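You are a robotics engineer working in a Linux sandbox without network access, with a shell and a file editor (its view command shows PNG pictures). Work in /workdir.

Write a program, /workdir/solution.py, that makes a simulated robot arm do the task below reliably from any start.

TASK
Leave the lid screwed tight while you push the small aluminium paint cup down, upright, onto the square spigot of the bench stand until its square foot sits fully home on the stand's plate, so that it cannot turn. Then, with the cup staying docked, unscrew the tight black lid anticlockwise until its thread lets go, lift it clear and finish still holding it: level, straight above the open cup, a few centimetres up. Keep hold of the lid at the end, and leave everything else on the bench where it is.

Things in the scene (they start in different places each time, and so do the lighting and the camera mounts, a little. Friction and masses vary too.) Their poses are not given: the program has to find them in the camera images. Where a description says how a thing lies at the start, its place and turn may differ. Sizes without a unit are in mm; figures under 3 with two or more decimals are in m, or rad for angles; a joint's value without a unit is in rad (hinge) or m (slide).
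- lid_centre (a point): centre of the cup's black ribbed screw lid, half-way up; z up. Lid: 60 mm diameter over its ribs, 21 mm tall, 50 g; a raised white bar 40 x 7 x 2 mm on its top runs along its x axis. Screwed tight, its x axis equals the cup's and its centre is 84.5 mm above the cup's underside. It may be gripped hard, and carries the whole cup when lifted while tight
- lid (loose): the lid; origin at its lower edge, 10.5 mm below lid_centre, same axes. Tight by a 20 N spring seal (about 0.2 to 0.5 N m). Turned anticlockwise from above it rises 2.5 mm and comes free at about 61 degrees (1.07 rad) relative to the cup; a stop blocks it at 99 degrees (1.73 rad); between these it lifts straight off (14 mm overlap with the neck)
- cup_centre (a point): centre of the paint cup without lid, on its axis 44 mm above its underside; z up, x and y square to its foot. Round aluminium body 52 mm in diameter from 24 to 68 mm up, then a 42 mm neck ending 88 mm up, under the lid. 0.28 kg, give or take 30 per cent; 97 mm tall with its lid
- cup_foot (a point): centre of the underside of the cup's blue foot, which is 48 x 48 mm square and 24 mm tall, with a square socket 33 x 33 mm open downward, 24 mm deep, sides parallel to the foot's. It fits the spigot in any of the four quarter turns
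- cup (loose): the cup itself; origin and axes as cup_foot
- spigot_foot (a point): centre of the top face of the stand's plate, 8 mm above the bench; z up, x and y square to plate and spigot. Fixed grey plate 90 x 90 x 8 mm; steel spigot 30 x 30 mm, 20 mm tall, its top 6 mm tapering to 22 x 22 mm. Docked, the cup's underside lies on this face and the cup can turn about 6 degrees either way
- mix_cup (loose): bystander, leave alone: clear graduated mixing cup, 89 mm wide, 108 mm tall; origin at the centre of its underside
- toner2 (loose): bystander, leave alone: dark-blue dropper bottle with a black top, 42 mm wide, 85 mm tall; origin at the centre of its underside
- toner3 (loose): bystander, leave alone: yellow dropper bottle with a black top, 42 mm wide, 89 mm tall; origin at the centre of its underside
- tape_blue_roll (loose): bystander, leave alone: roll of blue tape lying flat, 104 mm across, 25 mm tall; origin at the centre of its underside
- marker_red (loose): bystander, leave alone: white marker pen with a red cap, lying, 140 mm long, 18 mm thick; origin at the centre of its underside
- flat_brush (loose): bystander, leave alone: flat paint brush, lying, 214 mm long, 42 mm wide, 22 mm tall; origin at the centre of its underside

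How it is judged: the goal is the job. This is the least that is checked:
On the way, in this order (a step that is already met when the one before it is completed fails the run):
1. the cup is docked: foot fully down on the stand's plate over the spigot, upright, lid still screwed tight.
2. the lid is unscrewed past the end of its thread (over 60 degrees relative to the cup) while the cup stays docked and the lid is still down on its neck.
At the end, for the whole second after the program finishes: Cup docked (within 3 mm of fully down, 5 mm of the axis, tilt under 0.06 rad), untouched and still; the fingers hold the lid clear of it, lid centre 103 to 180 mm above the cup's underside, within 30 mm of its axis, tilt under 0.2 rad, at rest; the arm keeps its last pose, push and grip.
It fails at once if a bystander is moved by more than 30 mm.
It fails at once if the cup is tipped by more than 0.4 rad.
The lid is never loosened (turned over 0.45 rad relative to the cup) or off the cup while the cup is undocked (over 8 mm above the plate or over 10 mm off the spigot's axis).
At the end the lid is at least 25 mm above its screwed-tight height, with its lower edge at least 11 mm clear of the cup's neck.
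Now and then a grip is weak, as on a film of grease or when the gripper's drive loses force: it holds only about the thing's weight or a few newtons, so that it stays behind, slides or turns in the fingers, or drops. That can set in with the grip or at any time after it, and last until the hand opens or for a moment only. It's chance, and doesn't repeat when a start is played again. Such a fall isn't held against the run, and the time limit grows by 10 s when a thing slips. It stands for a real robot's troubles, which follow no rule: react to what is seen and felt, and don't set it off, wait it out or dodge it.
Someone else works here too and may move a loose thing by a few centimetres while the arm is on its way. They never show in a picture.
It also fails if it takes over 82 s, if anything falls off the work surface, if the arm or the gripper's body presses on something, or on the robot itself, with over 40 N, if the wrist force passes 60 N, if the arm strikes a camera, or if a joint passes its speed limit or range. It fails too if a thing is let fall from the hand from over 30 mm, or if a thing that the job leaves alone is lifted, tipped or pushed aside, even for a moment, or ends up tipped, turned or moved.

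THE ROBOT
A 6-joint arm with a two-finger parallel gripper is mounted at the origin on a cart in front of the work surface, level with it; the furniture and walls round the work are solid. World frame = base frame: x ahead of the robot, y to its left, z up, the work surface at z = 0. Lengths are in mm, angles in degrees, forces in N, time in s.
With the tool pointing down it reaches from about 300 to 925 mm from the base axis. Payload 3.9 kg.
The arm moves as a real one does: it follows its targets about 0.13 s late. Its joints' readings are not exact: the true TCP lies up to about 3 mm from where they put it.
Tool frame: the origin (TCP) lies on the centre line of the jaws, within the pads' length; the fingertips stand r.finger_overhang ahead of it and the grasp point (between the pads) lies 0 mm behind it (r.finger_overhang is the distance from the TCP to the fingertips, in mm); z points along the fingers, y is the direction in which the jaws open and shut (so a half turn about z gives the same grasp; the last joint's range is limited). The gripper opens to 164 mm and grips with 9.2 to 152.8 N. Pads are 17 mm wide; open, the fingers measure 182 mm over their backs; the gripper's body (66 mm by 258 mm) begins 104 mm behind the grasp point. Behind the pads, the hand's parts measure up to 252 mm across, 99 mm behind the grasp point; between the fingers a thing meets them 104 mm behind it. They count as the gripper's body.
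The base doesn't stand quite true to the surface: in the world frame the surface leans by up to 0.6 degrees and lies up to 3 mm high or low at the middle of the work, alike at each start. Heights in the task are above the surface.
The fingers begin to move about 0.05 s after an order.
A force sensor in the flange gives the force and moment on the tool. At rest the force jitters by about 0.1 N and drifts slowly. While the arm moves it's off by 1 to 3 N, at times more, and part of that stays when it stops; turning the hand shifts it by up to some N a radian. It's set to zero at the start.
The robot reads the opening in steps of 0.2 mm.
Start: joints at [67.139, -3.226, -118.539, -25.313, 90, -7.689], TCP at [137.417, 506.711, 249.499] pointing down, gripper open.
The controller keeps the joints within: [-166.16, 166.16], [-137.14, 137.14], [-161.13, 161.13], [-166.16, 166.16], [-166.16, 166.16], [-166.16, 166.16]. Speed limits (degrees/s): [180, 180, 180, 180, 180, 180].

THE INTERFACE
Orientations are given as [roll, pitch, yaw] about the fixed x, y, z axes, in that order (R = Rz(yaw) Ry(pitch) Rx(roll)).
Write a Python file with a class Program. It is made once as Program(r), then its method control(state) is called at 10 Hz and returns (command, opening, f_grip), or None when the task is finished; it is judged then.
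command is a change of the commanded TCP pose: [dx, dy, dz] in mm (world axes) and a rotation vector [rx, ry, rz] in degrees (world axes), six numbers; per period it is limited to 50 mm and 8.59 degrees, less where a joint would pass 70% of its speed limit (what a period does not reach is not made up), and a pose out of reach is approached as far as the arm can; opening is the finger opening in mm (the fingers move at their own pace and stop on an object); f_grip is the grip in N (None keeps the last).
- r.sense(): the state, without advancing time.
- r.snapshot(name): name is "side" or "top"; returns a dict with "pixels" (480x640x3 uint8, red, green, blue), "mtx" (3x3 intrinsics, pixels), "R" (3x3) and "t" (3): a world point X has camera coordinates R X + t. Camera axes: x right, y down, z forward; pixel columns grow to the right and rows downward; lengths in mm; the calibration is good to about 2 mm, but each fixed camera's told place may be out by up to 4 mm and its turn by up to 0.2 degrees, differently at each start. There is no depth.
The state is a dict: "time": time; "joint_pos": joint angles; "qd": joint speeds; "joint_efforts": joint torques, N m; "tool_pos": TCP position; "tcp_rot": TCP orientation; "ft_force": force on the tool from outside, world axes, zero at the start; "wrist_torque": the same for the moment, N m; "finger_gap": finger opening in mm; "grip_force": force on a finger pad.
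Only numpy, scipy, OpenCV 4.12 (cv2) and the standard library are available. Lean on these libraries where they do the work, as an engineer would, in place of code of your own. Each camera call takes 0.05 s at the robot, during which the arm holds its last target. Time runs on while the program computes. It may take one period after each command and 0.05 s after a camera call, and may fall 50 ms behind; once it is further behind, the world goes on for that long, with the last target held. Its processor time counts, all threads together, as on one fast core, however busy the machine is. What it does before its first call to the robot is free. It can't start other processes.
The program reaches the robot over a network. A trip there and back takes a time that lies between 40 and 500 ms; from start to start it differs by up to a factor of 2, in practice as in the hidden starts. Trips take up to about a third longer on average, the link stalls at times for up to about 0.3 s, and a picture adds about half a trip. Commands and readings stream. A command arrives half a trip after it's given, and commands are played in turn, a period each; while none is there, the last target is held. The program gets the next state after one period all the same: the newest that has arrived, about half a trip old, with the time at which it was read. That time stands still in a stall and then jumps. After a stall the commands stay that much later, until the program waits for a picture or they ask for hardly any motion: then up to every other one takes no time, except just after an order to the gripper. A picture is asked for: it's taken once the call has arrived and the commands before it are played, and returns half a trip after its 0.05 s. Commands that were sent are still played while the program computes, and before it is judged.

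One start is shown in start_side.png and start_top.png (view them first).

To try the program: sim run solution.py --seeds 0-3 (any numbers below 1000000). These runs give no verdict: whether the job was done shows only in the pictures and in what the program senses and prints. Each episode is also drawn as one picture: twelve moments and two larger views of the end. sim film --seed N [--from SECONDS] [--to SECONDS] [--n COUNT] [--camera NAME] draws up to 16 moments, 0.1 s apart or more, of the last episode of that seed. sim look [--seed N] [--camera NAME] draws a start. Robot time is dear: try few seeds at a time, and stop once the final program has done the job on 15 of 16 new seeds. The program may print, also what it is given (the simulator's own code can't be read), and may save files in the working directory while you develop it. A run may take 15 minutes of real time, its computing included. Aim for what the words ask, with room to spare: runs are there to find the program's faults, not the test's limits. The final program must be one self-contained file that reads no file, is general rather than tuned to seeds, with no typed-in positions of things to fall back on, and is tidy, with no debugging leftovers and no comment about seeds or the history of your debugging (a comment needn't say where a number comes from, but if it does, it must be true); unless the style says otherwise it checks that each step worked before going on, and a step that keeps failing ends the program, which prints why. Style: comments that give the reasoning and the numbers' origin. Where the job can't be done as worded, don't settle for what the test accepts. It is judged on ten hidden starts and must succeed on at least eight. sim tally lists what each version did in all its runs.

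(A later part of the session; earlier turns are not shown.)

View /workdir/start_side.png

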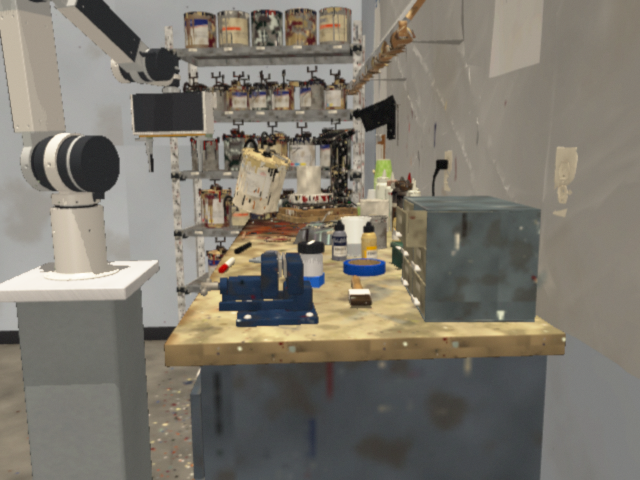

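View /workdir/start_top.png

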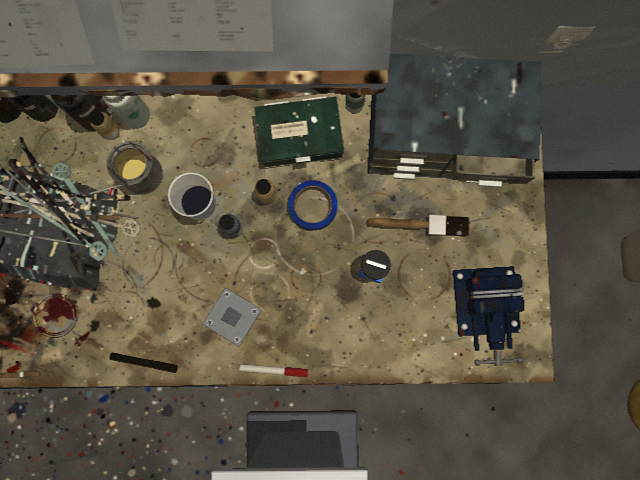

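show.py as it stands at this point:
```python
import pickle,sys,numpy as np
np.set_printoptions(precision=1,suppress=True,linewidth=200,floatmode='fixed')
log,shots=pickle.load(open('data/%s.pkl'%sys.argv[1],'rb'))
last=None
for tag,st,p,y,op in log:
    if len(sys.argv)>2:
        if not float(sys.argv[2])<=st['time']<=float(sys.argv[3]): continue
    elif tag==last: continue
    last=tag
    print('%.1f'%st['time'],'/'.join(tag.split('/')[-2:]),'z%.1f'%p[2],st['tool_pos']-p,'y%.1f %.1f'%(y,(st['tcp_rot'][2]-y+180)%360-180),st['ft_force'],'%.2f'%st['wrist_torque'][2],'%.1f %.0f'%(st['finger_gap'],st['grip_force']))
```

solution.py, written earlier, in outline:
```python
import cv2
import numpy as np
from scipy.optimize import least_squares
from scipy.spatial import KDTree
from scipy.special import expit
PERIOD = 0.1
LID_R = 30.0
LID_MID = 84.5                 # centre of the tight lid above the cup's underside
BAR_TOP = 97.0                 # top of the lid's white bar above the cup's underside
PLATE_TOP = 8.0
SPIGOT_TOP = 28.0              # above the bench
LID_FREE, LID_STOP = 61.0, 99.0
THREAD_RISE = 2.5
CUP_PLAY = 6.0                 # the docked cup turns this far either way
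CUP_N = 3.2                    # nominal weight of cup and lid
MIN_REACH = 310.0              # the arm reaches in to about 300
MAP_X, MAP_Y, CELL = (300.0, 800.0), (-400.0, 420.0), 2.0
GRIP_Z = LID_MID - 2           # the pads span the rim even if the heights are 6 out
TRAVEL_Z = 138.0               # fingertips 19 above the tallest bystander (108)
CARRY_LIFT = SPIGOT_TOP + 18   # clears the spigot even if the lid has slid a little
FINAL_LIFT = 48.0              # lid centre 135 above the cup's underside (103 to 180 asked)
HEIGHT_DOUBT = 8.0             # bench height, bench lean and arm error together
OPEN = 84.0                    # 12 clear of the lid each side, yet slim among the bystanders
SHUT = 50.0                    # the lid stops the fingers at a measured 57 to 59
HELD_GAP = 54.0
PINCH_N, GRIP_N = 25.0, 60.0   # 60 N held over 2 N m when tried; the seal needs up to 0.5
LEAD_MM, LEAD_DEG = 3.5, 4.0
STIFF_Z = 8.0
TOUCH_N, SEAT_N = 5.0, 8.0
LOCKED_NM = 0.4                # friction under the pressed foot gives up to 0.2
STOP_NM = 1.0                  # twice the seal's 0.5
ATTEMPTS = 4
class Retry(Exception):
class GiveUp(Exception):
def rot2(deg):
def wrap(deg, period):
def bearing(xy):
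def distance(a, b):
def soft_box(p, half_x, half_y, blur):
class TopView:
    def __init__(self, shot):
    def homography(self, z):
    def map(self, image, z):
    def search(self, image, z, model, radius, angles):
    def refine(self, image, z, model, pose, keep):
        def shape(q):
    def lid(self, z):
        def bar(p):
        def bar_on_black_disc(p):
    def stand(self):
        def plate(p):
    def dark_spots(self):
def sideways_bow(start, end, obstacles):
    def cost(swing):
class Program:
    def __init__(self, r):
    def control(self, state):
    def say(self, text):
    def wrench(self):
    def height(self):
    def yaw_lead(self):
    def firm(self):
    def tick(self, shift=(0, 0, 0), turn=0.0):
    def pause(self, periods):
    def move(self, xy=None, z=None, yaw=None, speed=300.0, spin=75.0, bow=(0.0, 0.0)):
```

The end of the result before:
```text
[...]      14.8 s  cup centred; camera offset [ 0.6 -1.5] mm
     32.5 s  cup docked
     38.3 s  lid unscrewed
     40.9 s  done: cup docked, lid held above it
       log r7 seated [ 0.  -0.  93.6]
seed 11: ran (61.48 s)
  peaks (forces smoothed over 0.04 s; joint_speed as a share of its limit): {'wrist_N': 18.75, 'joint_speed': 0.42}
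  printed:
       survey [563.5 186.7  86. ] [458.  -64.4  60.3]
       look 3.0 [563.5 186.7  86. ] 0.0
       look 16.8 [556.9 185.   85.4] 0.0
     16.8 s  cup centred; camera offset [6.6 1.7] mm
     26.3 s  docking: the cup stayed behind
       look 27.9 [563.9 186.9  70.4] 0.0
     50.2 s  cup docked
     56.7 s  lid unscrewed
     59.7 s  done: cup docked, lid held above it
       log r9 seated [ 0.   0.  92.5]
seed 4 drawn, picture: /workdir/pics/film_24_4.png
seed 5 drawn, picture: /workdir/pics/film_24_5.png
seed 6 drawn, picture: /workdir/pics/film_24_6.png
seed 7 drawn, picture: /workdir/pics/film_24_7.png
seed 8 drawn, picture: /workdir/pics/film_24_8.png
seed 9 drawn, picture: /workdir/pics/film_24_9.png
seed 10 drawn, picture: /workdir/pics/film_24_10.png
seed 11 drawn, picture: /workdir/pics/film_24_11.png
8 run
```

```bash
cd /workdir; python show.py r10 36.5 40.5; echo; python show.py r10 48 54.5 | awk 'NR%2'; echo; python show.py r9 23.8 27; echo;  python show.py r7 8.8 13.8 | awk 'NR%2'
```

```text
36.7 seat/turn_until z94.0 [1.8 0.4 0.8] y-71.6 6.0 [-11.8   2.3  14.1] 0.08 56.4 60
36.8 seat/turn_until z94.0 [2.0 0.5 0.7] y-71.6 6.0 [-12.6   2.1  15.3] 0.06 56.4 60
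36.9 seat/turn_until z94.0 [2.1 0.5 0.7] y-71.6 5.8 [-11.3   2.5  15.1] 0.09 56.4 60
37.0 seat/turn_until z94.0 [2.1 0.6 0.8] y-71.6 4.6 [-9.0  3.2 14.2] 0.14 56.4 60
37.1 seat/turn_until z94.0 [1.7 0.6 0.8] y-73.0 3.8 [-7.7  2.8 10.7] 0.22 56.4 60
37.2 seat/turn_until z94.0 [1.3 0.6 0.9] y-74.3 3.7 [-7.9  3.2  8.5] 0.23 56.4 60
37.3 seat/turn_until z94.0 [1.0 0.6 0.9] y-75.4 4.0 [-7.4  3.6  8.1] 0.23 56.4 60
37.4 seat/turn_until z94.0 [1.0 0.6 0.9] y-75.5 4.0 [-7.3  3.7  8.2] 0.23 56.4 60
37.5 seat/turn_until z94.0 [0.9 0.6 0.9] y-75.6 4.0 [-7.3  3.4  8.0] 0.23 56.4 60
37.6 seat/turn_until z94.0 [0.9 0.6 0.9] y-75.7 4.0 [-7.8  3.6  8.1] 0.24 56.4 60
37.7 seat/turn_until z94.0 [1.0 0.6 0.9] y-76.5 4.0 [-8.0  4.3  8.9] 0.23 56.4 60
37.8 seat/turn_until z94.0 [0.9 0.7 0.9] y-77.8 4.0 [-7.7  3.5  8.1] 0.22 56.4 60
37.9 seat/turn_until z94.0 [0.9 0.6 0.9] y-78.7 4.0 [-8.8  3.0  9.0] 0.24 56.4 60
38.0 seat/turn_until z94.0 [0.9 0.7 0.9] y-79.2 4.0 [-9.3  3.0  9.3] 0.25 56.4 60
38.1 seat/turn_until z94.0 [0.9 0.6 0.8] y-79.5 4.0 [-9.6  3.2  9.7] 0.26 56.4 60
38.2 seat/turn_until z94.0 [0.9 0.6 0.9] y-79.7 4.0 [-9.7  3.6  9.6] 0.17 56.4 60
38.3 seat/turn_until z94.0 [0.9 0.6 0.8] y-80.3 4.0 [-9.8  2.9  9.3] 0.27 56.4 60
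38.4 seat/turn_until z94.0 [0.9 0.6 0.8] y-81.4 4.0 [-9.7  3.0  9.1] 0.21 56.4 60
38.5 seat/turn_until z94.0 [0.8 0.6 0.8] y-82.3 4.0 [-9.7  2.6  8.2] 0.30 56.4 60
38.6 seat/turn_until z94.0 [0.8 0.6 0.8] y-83.0 4.0 [-9.4  2.6  8.1] 0.30 56.4 60
38.7 seat/turn_until z94.0 [0.7 0.6 0.7] y-83.3 4.0 [-9.0  2.9  7.5] 0.21 56.4 60
38.8 seat/turn_until z94.0 [0.8 0.6 0.8] y-83.6 4.0 [-9.2  2.3  7.1] 0.26 56.4 60
38.9 seat/turn_until z94.0 [0.8 0.6 0.8] y-84.2 4.0 [-9.0  3.2  6.6] 0.32 56.4 60
39.0 seat/turn_until z94.0 [0.7 0.6 0.7] y-85.0 4.0 [-9.2  2.6  6.0] 0.26 56.4 60
39.1 seat/turn_until z94.0 [0.7 0.6 0.7] y-85.8 4.0 [-8.4  2.7  6.0] 0.31 56.4 60
39.2 seat/turn_until z94.0 [0.7 0.6 0.7] y-86.6 4.0 [-8.2  2.4  5.1] 0.27 56.4 60
39.3 seat/turn_until z94.0 [0.7 0.6 0.7] y-86.6 3.6 [-8.1  2.2  5.0] 0.27 56.4 60
39.4 seat/turn_until z94.0 [0.7 0.6 0.7] y-86.6 3.2 [-8.2  2.4  5.1] 0.28 56.4 60
39.5 seat/turn_until z94.0 [0.7 0.6 0.7] y-86.6 2.7 [-9.0  2.3  5.0] 0.34 56.4 60
39.6 seat/turn_until z94.0 [0.6 0.6 0.7] y-86.6 2.0 [-7.8  2.3  4.9] 0.31 56.4 60
39.7 seat/turn_until z94.0 [0.6 0.6 0.6] y-86.6 1.1 [-8.1  2.7  5.3] 0.44 56.4 60
39.8 seat/move z94.4 [0.6 0.6 0.2] y-86.6 0.4 [-8.3  3.3  5.3] 0.50 56.4 60
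39.9 seat/move z95.2 [ 0.6  0.6 -0.6] y-86.6 0.2 [-8.8  3.8  5.6] 0.53 56.4 60
40.0 seat/move z95.6 [ 0.6  0.6 -1.0] y-86.6 0.1 [-8.6  3.8  5.5] 0.54 56.4 60
40.1 release/pause z95.6 [ 0.6  0.6 -1.0] y-86.6 0.1 [-8.6  3.5  5.7] 0.55 56.4 60
40.2 release/pause z95.6 [ 0.6  0.7 -1.0] y-86.6 0.1 [-8.6  3.3  5.5] 0.55 56.4 60
40.3 release/pause z95.6 [ 0.5  0.7 -1.0] y-86.6 0.1 [-8.3  3.4  5.8] 0.55 56.4 60
40.4 look/move z102.3 [ 0.4  0.6 -7.6] y-86.6 0.1 [-5.7  3.5  2.5] 0.54 56.4 60
40.5 look/move z116.8 [ -0.1   0.6 -22.0] y-86.6 0.0 [-1.7  2.7 -3.3] 0.51 56.4 60

48.0 reach_for/lower z111.4 [0.2 0.4 3.5] y-38.7 -0.0 [-5.4 -1.9  0.1] 0.11 84.0 0
48.2 reach_for/lower z109.9 [0.2 0.4 3.5] y-38.7 -0.0 [-5.1 -2.0  0.1] 0.11 84.0 0
48.4 reach_for/lower z109.3 [0.2 0.4 3.5] y-38.7 -0.0 [-5.5 -2.1  0.3] 0.12 84.0 0
48.6 reach_for/lower z108.4 [0.2 0.4 3.5] y-38.7 -0.0 [-5.7 -1.9  0.3] 0.12 84.0 0
48.8 reach_for/lower z108.0 [0.1 0.4 2.5] y-38.7 0.0 [-5.8 -2.0 -0.1] 0.11 84.0 0
49.0 reach_for/lower z108.0 [0.2 0.4 1.8] y-38.7 -0.0 [-5.8 -2.3 -0.1] 0.12 84.0 0
49.2 reach_for/move z105.3 [0.2 0.4 3.7] y-38.7 0.0 [-5.6 -1.8 -0.3] 0.12 84.0 0
49.4 reach_for/move z93.2 [ 0.1  0.4 15.3] y-38.7 0.0 [-5.9 -1.9 -0.2] 0.11 84.0 0
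49.6 close/pause z90.5 [ 0.2  0.4 18.1] y-38.7 -0.0 [-5.8 -1.8 -0.2] 0.12 84.0 0
49.8 fetch_and_seat/close z90.5 [ 0.4  0.4 14.7] y-38.7 0.0 [-4.8 -2.0  0.7] 0.09 84.0 0
50.0 fetch_and_seat/close z90.5 [-0.0  0.4  4.4] y-38.7 -0.0 [-5.7 -2.0 -0.1] 0.11 84.0 0
50.2 fetch_and_seat/close z90.5 [0.1 0.5 0.6] y-38.7 0.0 [-5.8 -1.9  0.3] 0.12 79.0 0
50.4 close/pause z90.5 [0.2 0.4 0.7] y-38.7 -0.0 [-5.7 -1.9  0.3] 0.14 57.5 60
50.6 fetch_and_seat/move z90.5 [0.3 0.4 0.7] y-36.0 -2.7 [-5.6 -1.9  0.3] 0.13 57.5 60
50.8 fetch_and_seat/move z90.5 [0.3 0.4 0.6] y-28.2 -10.5 [-6.0 -1.6  1.0] 0.14 57.5 60
51.0 fetch_and_seat/settle z90.5 [0.2 0.4 0.6] y-28.2 -10.5 [-5.9 -2.0  1.4] 0.15 57.5 60
51.2 fetch_and_seat/settle z90.5 [0.3 0.4 0.7] y-28.2 -7.2 [-5.1 -2.4  1.1] 0.08 57.5 60
51.4 fetch_and_seat/settle z90.5 [0.2 0.4 0.6] y-28.2 -1.0 [-4.9 -1.9  1.4] 0.09 57.5 60
51.6 seat/lower z88.1 [0.2 0.4 3.1] y-28.2 -0.1 [-5.4 -2.0  1.4] 0.10 57.5 60
51.8 seat/lower z87.6 [0.2 0.4 3.5] y-28.2 -0.0 [-5.2 -2.0  1.4] 0.09 57.5 60
52.0 seat/lower z87.6 [0.4 0.4 3.5] y-28.2 -0.0 [-7.3 -1.9  7.1] 0.09 57.5 60
52.2 seat/move z89.3 [1.6 0.4 1.3] y-32.6 4.4 [-11.8  -1.1  19.0] 0.06 57.5 60
52.4 seat/turn_until z89.9 [1.8 0.4 0.4] y-34.2 6.0 [-12.9  -1.2  20.7] 0.07 57.5 60
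52.6 seat/turn_until z89.9 [1.8 0.4 0.3] y-34.2 5.8 [-12.2  -1.3  20.5] 0.10 57.5 60
52.8 seat/turn_until z89.9 [1.6 0.4 0.9] y-35.5 3.4 [-3.6 -1.4 13.4] 0.18 57.5 60
53.0 seat/turn_until z89.9 [1.1 0.4 1.0] y-37.9 4.0 [-3.9 -2.3 11.6] 0.16 57.5 60
53.2 seat/turn_until z89.9 [1.0 0.4 1.0] y-38.1 4.0 [-4.3 -2.0 12.0] 0.17 57.5 60
53.4 seat/turn_until z89.9 [1.0 0.4 1.0] y-39.4 4.0 [-5.3 -1.6 12.0] 0.18 57.5 60
53.6 seat/turn_until z89.9 [1.0 0.4 1.0] y-41.5 4.0 [-6.3 -2.1 13.1] 0.19 57.5 60
53.8 seat/turn_until z89.9 [0.9 0.4 0.9] y-42.0 4.0 [-7.4 -1.9 14.1] 0.24 57.5 60
54.0 seat/turn_until z89.9 [0.8 0.4 0.9] y-43.4 4.0 [-11.0  -0.7  16.3] 0.33 57.5 60
54.2 unscrew/move z90.0 [0.7 0.4 0.8] y-42.1 0.9 [-12.9   0.4  17.6] 0.69 57.5 60
54.4 unscrew/move z90.1 [0.7 0.5 0.7] y-38.5 -3.4 [-13.9   0.4  17.7] 0.79 57.5 60

23.9 fetch_and_seat/close z82.5 [ 0.3  0.4 17.9] y18.3 -0.0 [-2.0  1.4  1.0] 0.03 84.0 0
23.9 fetch_and_seat/close z82.5 [ 0.4  0.4 16.1] y18.3 0.0 [-1.7  1.5  1.2] 0.02 84.0 0
24.1 fetch_and_seat/close z82.5 [ 0.3  0.4 11.4] y18.3 0.0 [-1.5  1.0  0.5] 0.01 84.0 0
24.1 fetch_and_seat/close z82.5 [0.1 0.3 5.6] y18.3 0.0 [-1.6  1.4  0.1] 0.02 84.0 0
24.2 fetch_and_seat/close z82.5 [-0.0  0.3  1.9] y18.3 -0.0 [-1.5  1.1 -0.2] 0.02 84.0 0
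24.4 fetch_and_seat/close z82.5 [0.1 0.3 0.7] y18.3 -0.0 [-2.1  1.2  0.6] 0.03 81.6 0
24.5 fetch_and_seat/close z82.5 [0.2 0.4 0.7] y18.3 -0.0 [-2.1  1.4  0.8] 0.03 69.0 0
24.6 close/pause z82.5 [0.2 0.4 0.7] y18.3 0.0 [-2.0  1.1  0.7] 0.02 57.7 60
24.6 close/pause z82.5 [0.3 0.4 0.8] y18.3 0.0 [-2.0  0.9  1.1] 0.03 57.7 60
24.7 lift_cup/move z83.8 [ 0.3  0.4 -0.6] y18.3 -0.0 [-2.2  1.3  0.6] 0.13 57.3 44
24.9 lift_cup/move z86.2 [ 0.2  0.4 -3.0] y18.3 -0.0 [-2.3  1.3  1.3] 0.02 57.1 10
24.9 lift_cup/move z87.5 [ 0.2  0.4 -4.3] y18.3 -0.0 [-2.2  1.1  1.1] 0.04 57.3 10
25.0 lift_cup/settle z87.5 [ 0.2  0.4 -4.3] y18.3 -0.0 [-1.8  1.4  1.4] 0.03 57.3 10
25.2 lift_cup/settle z87.5 [ 0.2  0.4 -4.3] y18.3 -0.0 [-2.0  1.2  1.7] 0.03 57.3 10
25.2 lift_cup/settle z87.5 [ 0.2  0.4 -4.3] y18.3 -0.0 [-2.3  1.1  1.8] 0.03 57.1 10
25.4 lift_cup/settle z87.5 [-0.3  0.3 -4.2] y18.3 -0.0 [-1.7  0.9 -0.9] 0.02 57.3 10
25.4 lift_cup/settle z87.5 [-1.0  0.1 -3.0] y18.3 -0.0 [-2.3  0.8 -0.9] 0.02 57.3 10
25.5 lift_cup/settle z87.5 [-0.7  0.2 -1.2] y18.3 -0.0 [-2.7  0.9  0.1] 0.01 57.5 10
25.6 lift_cup/mean_wrench z87.5 [-0.3  0.3 -0.1] y18.3 0.0 [-2.3  1.4 -0.1] 0.02 57.5 10
25.8 lift_cup/mean_wrench z87.5 [-0.1  0.3  0.2] y18.3 -0.0 [-2.2  1.4 -0.4] 0.02 57.5 10
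25.8 lift_cup/mean_wrench z87.5 [-0.1  0.3  0.4] y18.3 -0.0 [-2.5  1.5 -0.7] 0.02 57.5 10
25.9 lift_cup/move z86.2 [0.1 0.4 1.8] y18.3 -0.0 [-2.0  1.2 -0.0] 0.02 57.5 10
26.0 lift_cup/move z83.8 [0.1 0.4 4.2] y18.3 -0.0 [-2.1  1.5 -0.3] 0.02 57.5 10
26.2 lift_cup/move z82.5 [0.1 0.4 5.6] y18.3 -0.0 [-2.3  0.9 -0.2] 0.01 57.5 10
26.3 release/pause z82.5 [0.2 0.4 5.6] y18.3 -0.0 [-2.7  1.0  0.0] 0.02 57.5 10
26.4 release/pause z82.5 [0.2 0.4 5.6] y18.3 -0.0 [-2.4  1.1 -0.3] 0.02 57.5 10
26.5 release/pause z82.5 [0.2 0.4 5.6] y18.3 -0.0 [-2.4  1.1 -0.2] 0.02 57.5 10
26.5 look/move z88.3 [ 0.5  0.4 -0.2] y18.3 -0.0 [-2.9  0.8  1.3] 0.02 57.5 10
26.7 look/move z102.0 [  1.4   0.7 -15.4] y18.3 0.0 [-2.0  1.8  1.5] 0.02 57.5 10
26.7 look/move z118.5 [  1.2   0.6 -33.3] y18.3 -0.0 [-1.6  2.1  0.7] 0.02 57.9 0
26.9 look/move z132.2 [  0.5   0.4 -48.6] y18.3 -0.0 [-1.8  1.2  0.5] 0.03 71.2 0
26.9 look/move z138.0 [  0.5   0.4 -54.5] y18.3 -0.0 [-1.7  1.1  0.3] 0.03 81.2 0

8.8 reach_for/lower z100.0 [0.2 0.4 2.4] y-78.8 -0.0 [ 3.8 -0.2  0.3] -0.07 84.0 0
9.0 reach_for/move z97.3 [0.1 0.4 3.7] y-78.8 -0.0 [ 4.4 -0.3  0.7] -0.07 84.0 0
9.2 reach_for/move z85.2 [ 0.2  0.4 15.4] y-78.8 -0.0 [ 4.9 -0.5  0.5] -0.06 84.0 0
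9.4 close/pause z82.5 [ 0.3  0.4 16.3] y-78.8 -0.0 [ 4.6 -0.3  1.3] -0.08 84.0 0
9.6 calibrate/close z82.5 [0.2 0.4 7.1] y-78.8 0.0 [ 4.4  0.2 -0.2] -0.09 84.0 0
9.8 calibrate/close z82.5 [-0.0  0.4  0.9] y-78.8 -0.0 [4.3 0.1 0.1] -0.08 83.3 0
10.0 calibrate/close z82.5 [0.3 0.4 0.7] y-78.8 -0.0 [3.3 0.5 3.2] -0.08 58.2 15
10.2 close/pause z82.5 [0.2 0.4 0.7] y-78.8 -0.0 [4.1 0.2 0.6] 0.04 57.7 25
10.4 release/pause z82.5 [0.2 0.4 0.7] y-78.8 -0.0 [ 4.0 -0.0  1.5] -0.08 56.9 16
10.6 calibrate/move z82.5 [0.3 0.4 0.7] y-78.0 -0.8 [3.9 0.3 0.3] -0.08 57.9 0
10.8 calibrate/move z82.5 [0.3 0.4 0.7] y-72.2 -6.7 [4.4 0.2 0.7] -0.09 80.9 0
11.0 calibrate/move z82.5 [0.2 0.4 0.7] y-61.9 -16.5 [4.2 0.3 0.4] -0.09 84.0 0
11.2 calibrate/move z82.5 [0.2 0.4 0.6] y-48.6 -25.0 [ 4.0  0.4 -0.1] -0.09 84.0 0
11.4 calibrate/move z82.5 [0.2 0.4 0.7] y-33.8 -31.0 [4.2 0.7 0.5] -0.07 84.0 0
11.6 calibrate/move z82.5 [0.2 0.4 0.7] y-19.1 -33.3 [4.4 0.9 0.8] -0.03 84.0 0
11.8 calibrate/move z82.5 [0.2 0.4 0.7] y-5.8 -32.8 [3.5 1.5 0.1] -0.02 84.0 0
12.0 calibrate/move z82.5 [0.2 0.4 0.7] y4.5 -27.2 [3.0 2.0 0.3] -0.00 84.0 0
12.2 calibrate/move z82.5 [0.2 0.4 0.7] y10.3 -19.9 [2.7 0.8 0.5] 0.02 84.0 0
12.4 close/pause z82.5 [0.2 0.4 0.7] y11.2 -9.2 [2.1 1.4 0.8] 0.03 84.0 0
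12.6 calibrate/close z82.5 [0.2 0.4 0.7] y11.2 -2.4 [1.8 2.0 0.0] 0.03 84.0 0
12.8 calibrate/close z82.5 [0.2 0.4 0.6] y11.2 -0.3 [1.8 1.8 0.3] 0.03 84.0 0
13.0 calibrate/close z82.5 [0.2 0.4 0.7] y11.2 -0.0 [1.9 1.7 0.7] 0.02 65.5 0
13.2 close/pause z82.5 [0.2 0.4 0.7] y11.2 -0.0 [1.3 2.0 1.5] 0.03 58.4 25
13.4 release/pause z82.5 [0.2 0.4 0.6] y11.2 -0.0 [1.5 2.0 1.7] 0.02 58.4 25
13.6 look/move z88.3 [ 0.2  0.4 -5.1] y11.2 0.0 [1.2 2.1 1.6] 0.02 58.4 25
13.8 look/move z118.5 [  0.1   0.4 -35.4] y11.2 0.0 [1.7 1.5 0.4] 0.03 73.1 0
```

```bash
cd /workdir; cat > ga.py <<'E'
import pickle,sys,numpy as np
from solution import *
rows=[]
for k in sys.argv[1:]:
    log,shots=pickle.load(open('data/r%s.pkl'%k,'rb'))
    L=[TopView(s).lid(97) for s in shots]
    ev=[];last=''
    for i,(tag,st,p,y,op) in enumerate(log):
        if op==50 and log[i-1][4]!=50:
            g=[l[1]['finger_gap'] for l in log[i:i+16] if l[1]['grip_force']>8]
            ev.append((y,g))
    print(k,'yaws',[round(l[2],1) for l in L[1:]])
    for (y,g),l in zip(ev,[L[1],L[2],L[2],L[-1]]):
        print('   rel %.1f  mod30 %.1f'%((y-l[2])%180,(y-l[2])%30),np.round(g,1))
E
python ga.py 0 1 2 3 4 5 6 7 8 9 10; python show.py r10 24.5 36.7 | awk 'NR%3==0'
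```

```text
0 yaws [np.float64(150.1), np.float64(150.1)]
   rel 127.9  mod30 7.9 [57.1 56.9 56.9 56.9 56.9]
   rel 37.9  mod30 7.9 [58.4 58.4 58.4 58.4 58.4]
   rel 37.9  mod30 7.9 [57.9 57.7 57.7 57.7 57.7 57.7 57.7 57.7 57.7 57.7 57.7]
1 yaws [np.float64(100.6), np.float64(101.4)]
   rel 149.9  mod30 29.9 [57.9 57.9 57.9 57.9 57.9 57.9]
   rel 59.0  mod30 29.0 [57.1 57.1 57.1 57.1 57.1 57.1]
   rel 59.0  mod30 29.0 [56.6 56.6 56.6 56.6 56.6 56.6 56.6 56.6 56.6 56.6]
2 yaws [np.float64(153.4), np.float64(154.7)]
   rel 92.5  mod30 2.5 [56.4 56.4 56.4 56.4 56.4 56.4 56.4]
   rel 1.2  mod30 1.2 [58.2 58.2 58.2 58.2 58.2 58.2 58.2]
   rel 1.2  mod30 1.2 [57.7 57.7 57.7 57.7 57.7 57.7 57.7 57.7 57.7]
3 yaws [np.float64(18.3), np.float64(18.3)]
   rel 91.5  mod30 1.5 [56.9 56.9 56.9 56.9 56.9 56.9]
   rel 1.5  mod30 1.5 [58.4 58.4 58.4 58.4 58.4 58.4 58.4]
   rel 1.5  mod30 1.5 [57.7 57.7 57.7 57.7 57.7 57.7 57.7 57.7 57.7]
4 yaws [np.float64(82.8), np.float64(82.3)]
   rel 158.2  mod30 8.2 [56.9 56.9 56.9 56.9 56.9 56.9]
   rel 68.7  mod30 8.7 [58.2 58.2 58.2 58.2 58.2 58.2]
   rel 68.7  mod30 8.7 [57.7 57.7 57.7 57.7 57.7 57.7 57.7 57.7 57.7 57.7]
5 yaws [np.float64(18.3), np.float64(17.9)]
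   rel 65.4  mod30 5.4 [57.9 57.9 57.9 57.9 57.9 57.9 57.9 58.2]
   rel 155.9  mod30 5.9 [57.3 57.3 57.3 57.3 57.3 57.3]
   rel 155.9  mod30 5.9 [56.9 56.9 56.9 56.9 56.9 56.9 56.9 56.9 56.9 56.9]
6 yaws [np.float64(23.9), np.float64(24.9)]
   rel 77.7  mod30 17.7 [58.2 58.2 58.2 58.2 58.2 58.2 58.2]
   rel 166.8  mod30 16.8 [57.3 57.3 57.3 57.3 57.3 57.3 57.3]
   rel 166.8  mod30 16.8 [57.1 56.9 56.9 56.9 56.9 56.9 56.9 56.9 56.9 56.9]
7 yaws [np.float64(130.0), np.float64(117.1)]
   rel 151.2  mod30 1.2 [58.2 57.9 57.7 56.9 56.9 56.9]
   rel 74.0  mod30 14.0 [58.4 58.4 58.4 58.4 58.4 58.4]
   rel 74.0  mod30 14.0 [58.4 57.7 57.7 57.7 57.7 57.7 57.7 57.7 57.7 57.7 57.7]
8 yaws [np.float64(145.8), np.float64(146.0)]
   rel 135.1  mod30 15.1 [57.7 57.7 57.7 57.7 57.7 57.7]
   rel 44.9  mod30 14.9 [57.7 57.7 57.7 57.7 57.7 57.7]
   rel 44.9  mod30 14.9 [57.3 57.3 57.3 57.3 57.3 57.3 57.3 57.3 57.3]
9 yaws [np.float64(86.0), np.float64(85.4), np.float64(70.4)]
   rel 22.4  mod30 22.4 [57.3 57.3 57.3 57.3 57.3 57.3 57.3]
   rel 112.9  mod30 22.9 [58.2 58.2 58.2 58.2 58.2 58.2 58.2]
   rel 112.9  mod30 22.9 [57.7 57.7 57.3 57.1 57.3 57.3 57.3 57.1 57.3]
   rel 127.9  mod30 7.9 [56.6 56.6 56.6 56.6 56.6 56.6 56.6 56.6 56.6]
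10 yaws [np.float64(169.8), np.float64(169.8), np.float64(113.0)]
   rel 80.9  mod30 20.9 [57.5 57.5 57.5 57.5 57.5 57.5 57.5]
   rel 170.9  mod30 20.9 [57.7 57.7 57.7 57.7 57.7 57.7 57.7]
   rel 170.9  mod30 20.9 [57.3 57.3 57.3 57.3 57.3 57.3 57.3 57.3 57.3]
   rel 28.3  mod30 28.3 [57.5 57.5 57.5 57.5 57.5 57.5 57.5 57.5 57.5]
24.8 fetch_and_seat/close z82.5 [-0.0  0.5  4.1] y-19.4 0.0 [-5.1 -2.1 -0.3] 0.11 84.0 0
25.1 fetch_and_seat/close z82.5 [0.2 0.3 0.7] y-19.4 -0.0 [-5.1 -2.6 -0.4] 0.10 64.2 0
25.4 lift_cup/move z83.8 [ 0.2  0.3 -0.6] y-19.4 -0.0 [-4.9 -2.0 -0.2] 0.11 57.3 60
25.7 lift_cup/settle z87.5 [ 0.2  0.4 -4.3] y-19.4 0.0 [-5.0 -2.4  1.1] 0.10 57.3 60
26.0 lift_cup/settle z87.5 [-0.2  0.6 -4.3] y-19.4 -0.0 [-4.2 -2.6 -2.3] 0.11 57.3 60
26.3 lift_cup/mean_wrench z87.5 [-0.4  0.6 -0.2] y-19.4 -0.0 [-4.4 -2.2 -4.5] 0.11 57.3 60
26.6 lift_cup/move z90.5 [ 0.0  0.4 -2.7] y-19.4 -0.0 [-4.5 -2.1 -4.7] 0.09 57.3 60
26.9 lift_cup/move z117.9 [  0.1   0.4 -29.9] y-19.4 -0.0 [-4.6 -2.2 -4.8] 0.09 57.1 4
27.2 carry/move z128.5 [ -0.1  -1.3 -37.1] y-19.7 0.3 [-4.3 -2.7 -6.2] 0.10 57.1 4
27.5 carry/move z128.5 [ -0.0 -26.0  -9.9] y-23.8 4.4 [-4.9 -2.1 -4.3] 0.10 57.1 4
27.8 carry/move z128.5 [ -0.8 -69.5   0.8] y-31.4 11.6 [-4.5 -3.1 -5.3] 0.10 57.1 4
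28.1 carry/move z128.5 [  -1.6 -100.9    0.7] y-40.8 16.9 [-5.1 -4.2 -4.9] 0.11 56.6 60
28.4 carry/move z128.5 [  -1.8 -116.9    0.7] y-50.6 19.6 [-4.9 -2.8 -5.1] 0.11 56.6 60
28.7 carry/move z128.5 [  -1.6 -112.7    0.8] y-59.0 18.9 [-5.4 -2.9 -4.4] 0.11 56.6 60
29.0 carry/move z128.5 [ -1.1 -84.0   0.7] y-64.4 14.1 [-5.7 -2.0 -4.6] 0.12 56.6 60
29.3 arrive/settle z128.5 [ -1.0 -40.7   0.8] y-65.6 6.9 [-6.9 -1.8 -5.3] 0.11 56.6 60
29.6 arrive/settle z128.5 [-0.4 -8.1  1.1] y-65.6 1.5 [-6.0 -1.4 -4.0] 0.09 56.6 60
29.9 tare/mean_wrench z128.5 [0.0 0.1 0.8] y-65.6 0.0 [-6.6 -0.9 -4.7] 0.11 56.6 60
30.2 fetch_and_seat/move z121.1 [0.2 0.2 8.0] y-65.6 -0.0 [-6.7 -0.9 -4.4] 0.11 56.6 60
30.5 seat/lower z118.5 [ 0.2  0.3 10.6] y-65.6 -0.0 [-6.5 -1.0 -4.8] 0.12 56.6 60
30.8 seat/lower z118.5 [0.6 0.3 4.1] y-65.6 -0.0 [-6.0 -0.3 -3.8] 0.10 56.6 60
31.1 seat/lower z115.7 [0.3 0.4 3.5] y-65.6 -0.0 [-6.3 -0.3 -3.8] 0.12 56.6 60
31.4 seat/lower z115.4 [0.3 0.4 3.5] y-65.6 -0.0 [-6.5 -0.6 -3.9] 0.12 56.6 60
31.7 seat/lower z112.9 [0.1 0.4 3.5] y-65.6 -0.0 [-6.7 -0.7 -4.1] 0.11 56.6 60
32.0 seat/lower z112.4 [0.2 0.3 3.5] y-65.6 -0.0 [-6.5 -1.0 -4.2] 0.12 56.6 60
32.3 seat/lower z110.0 [0.1 0.4 3.5] y-65.6 -0.0 [-6.3 -0.4 -4.6] 0.11 56.6 60
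32.6 seat/lower z109.4 [0.2 0.4 3.5] y-65.6 -0.0 [-6.6 -0.4 -4.3] 0.12 56.6 60
32.9 seat/lower z107.2 [0.1 0.5 3.5] y-65.6 0.0 [-6.5 -0.5 -3.7] 0.10 56.6 60
33.2 seat/lower z106.6 [0.3 0.5 3.5] y-65.6 -0.0 [-6.5 -0.4 -3.1] 0.08 56.6 60
33.5 seat/lower z104.4 [0.2 0.5 3.5] y-65.6 -0.0 [-5.7  0.7 -4.2] 0.08 56.4 60
33.8 seat/lower z103.6 [0.2 0.6 3.5] y-65.6 0.0 [-6.2  0.5 -3.8] 0.08 56.4 60
34.1 seat/lower z101.6 [0.2 0.6 3.5] y-65.6 0.0 [-6.4  0.4 -4.1] 0.08 56.4 60
34.4 seat/lower z100.7 [0.2 0.5 3.5] y-65.6 0.0 [-5.8  0.6 -3.8] 0.08 56.4 60
34.7 seat/lower z98.8 [0.2 0.4 3.5] y-65.6 0.0 [-5.5  1.6 -3.8] 0.08 56.4 60
35.0 seat/lower z97.7 [0.2 0.4 3.5] y-65.6 0.0 [-5.3  0.9 -4.2] 0.07 56.4 60
35.3 seat/lower z96.0 [0.2 0.3 3.5] y-65.6 -0.0 [-6.1  1.0 -3.9] 0.08 56.4 60
35.6 seat/lower z94.8 [0.2 0.3 3.5] y-65.6 -0.0 [-6.1  1.2 -3.7] 0.09 56.4 60
35.9 seat/lower z93.1 [0.2 0.3 3.5] y-65.6 -0.0 [-6.3  1.1 -4.1] 0.08 56.4 60
36.2 seat/lower z91.9 [0.2 0.2 3.5] y-65.6 -0.0 [-5.9  1.6 -3.8] 0.08 56.4 60
36.5 seat/move z93.4 [1.0 0.3 1.6] y-70.1 4.4 [-12.0   1.4   9.9] 0.05 56.4 60
```

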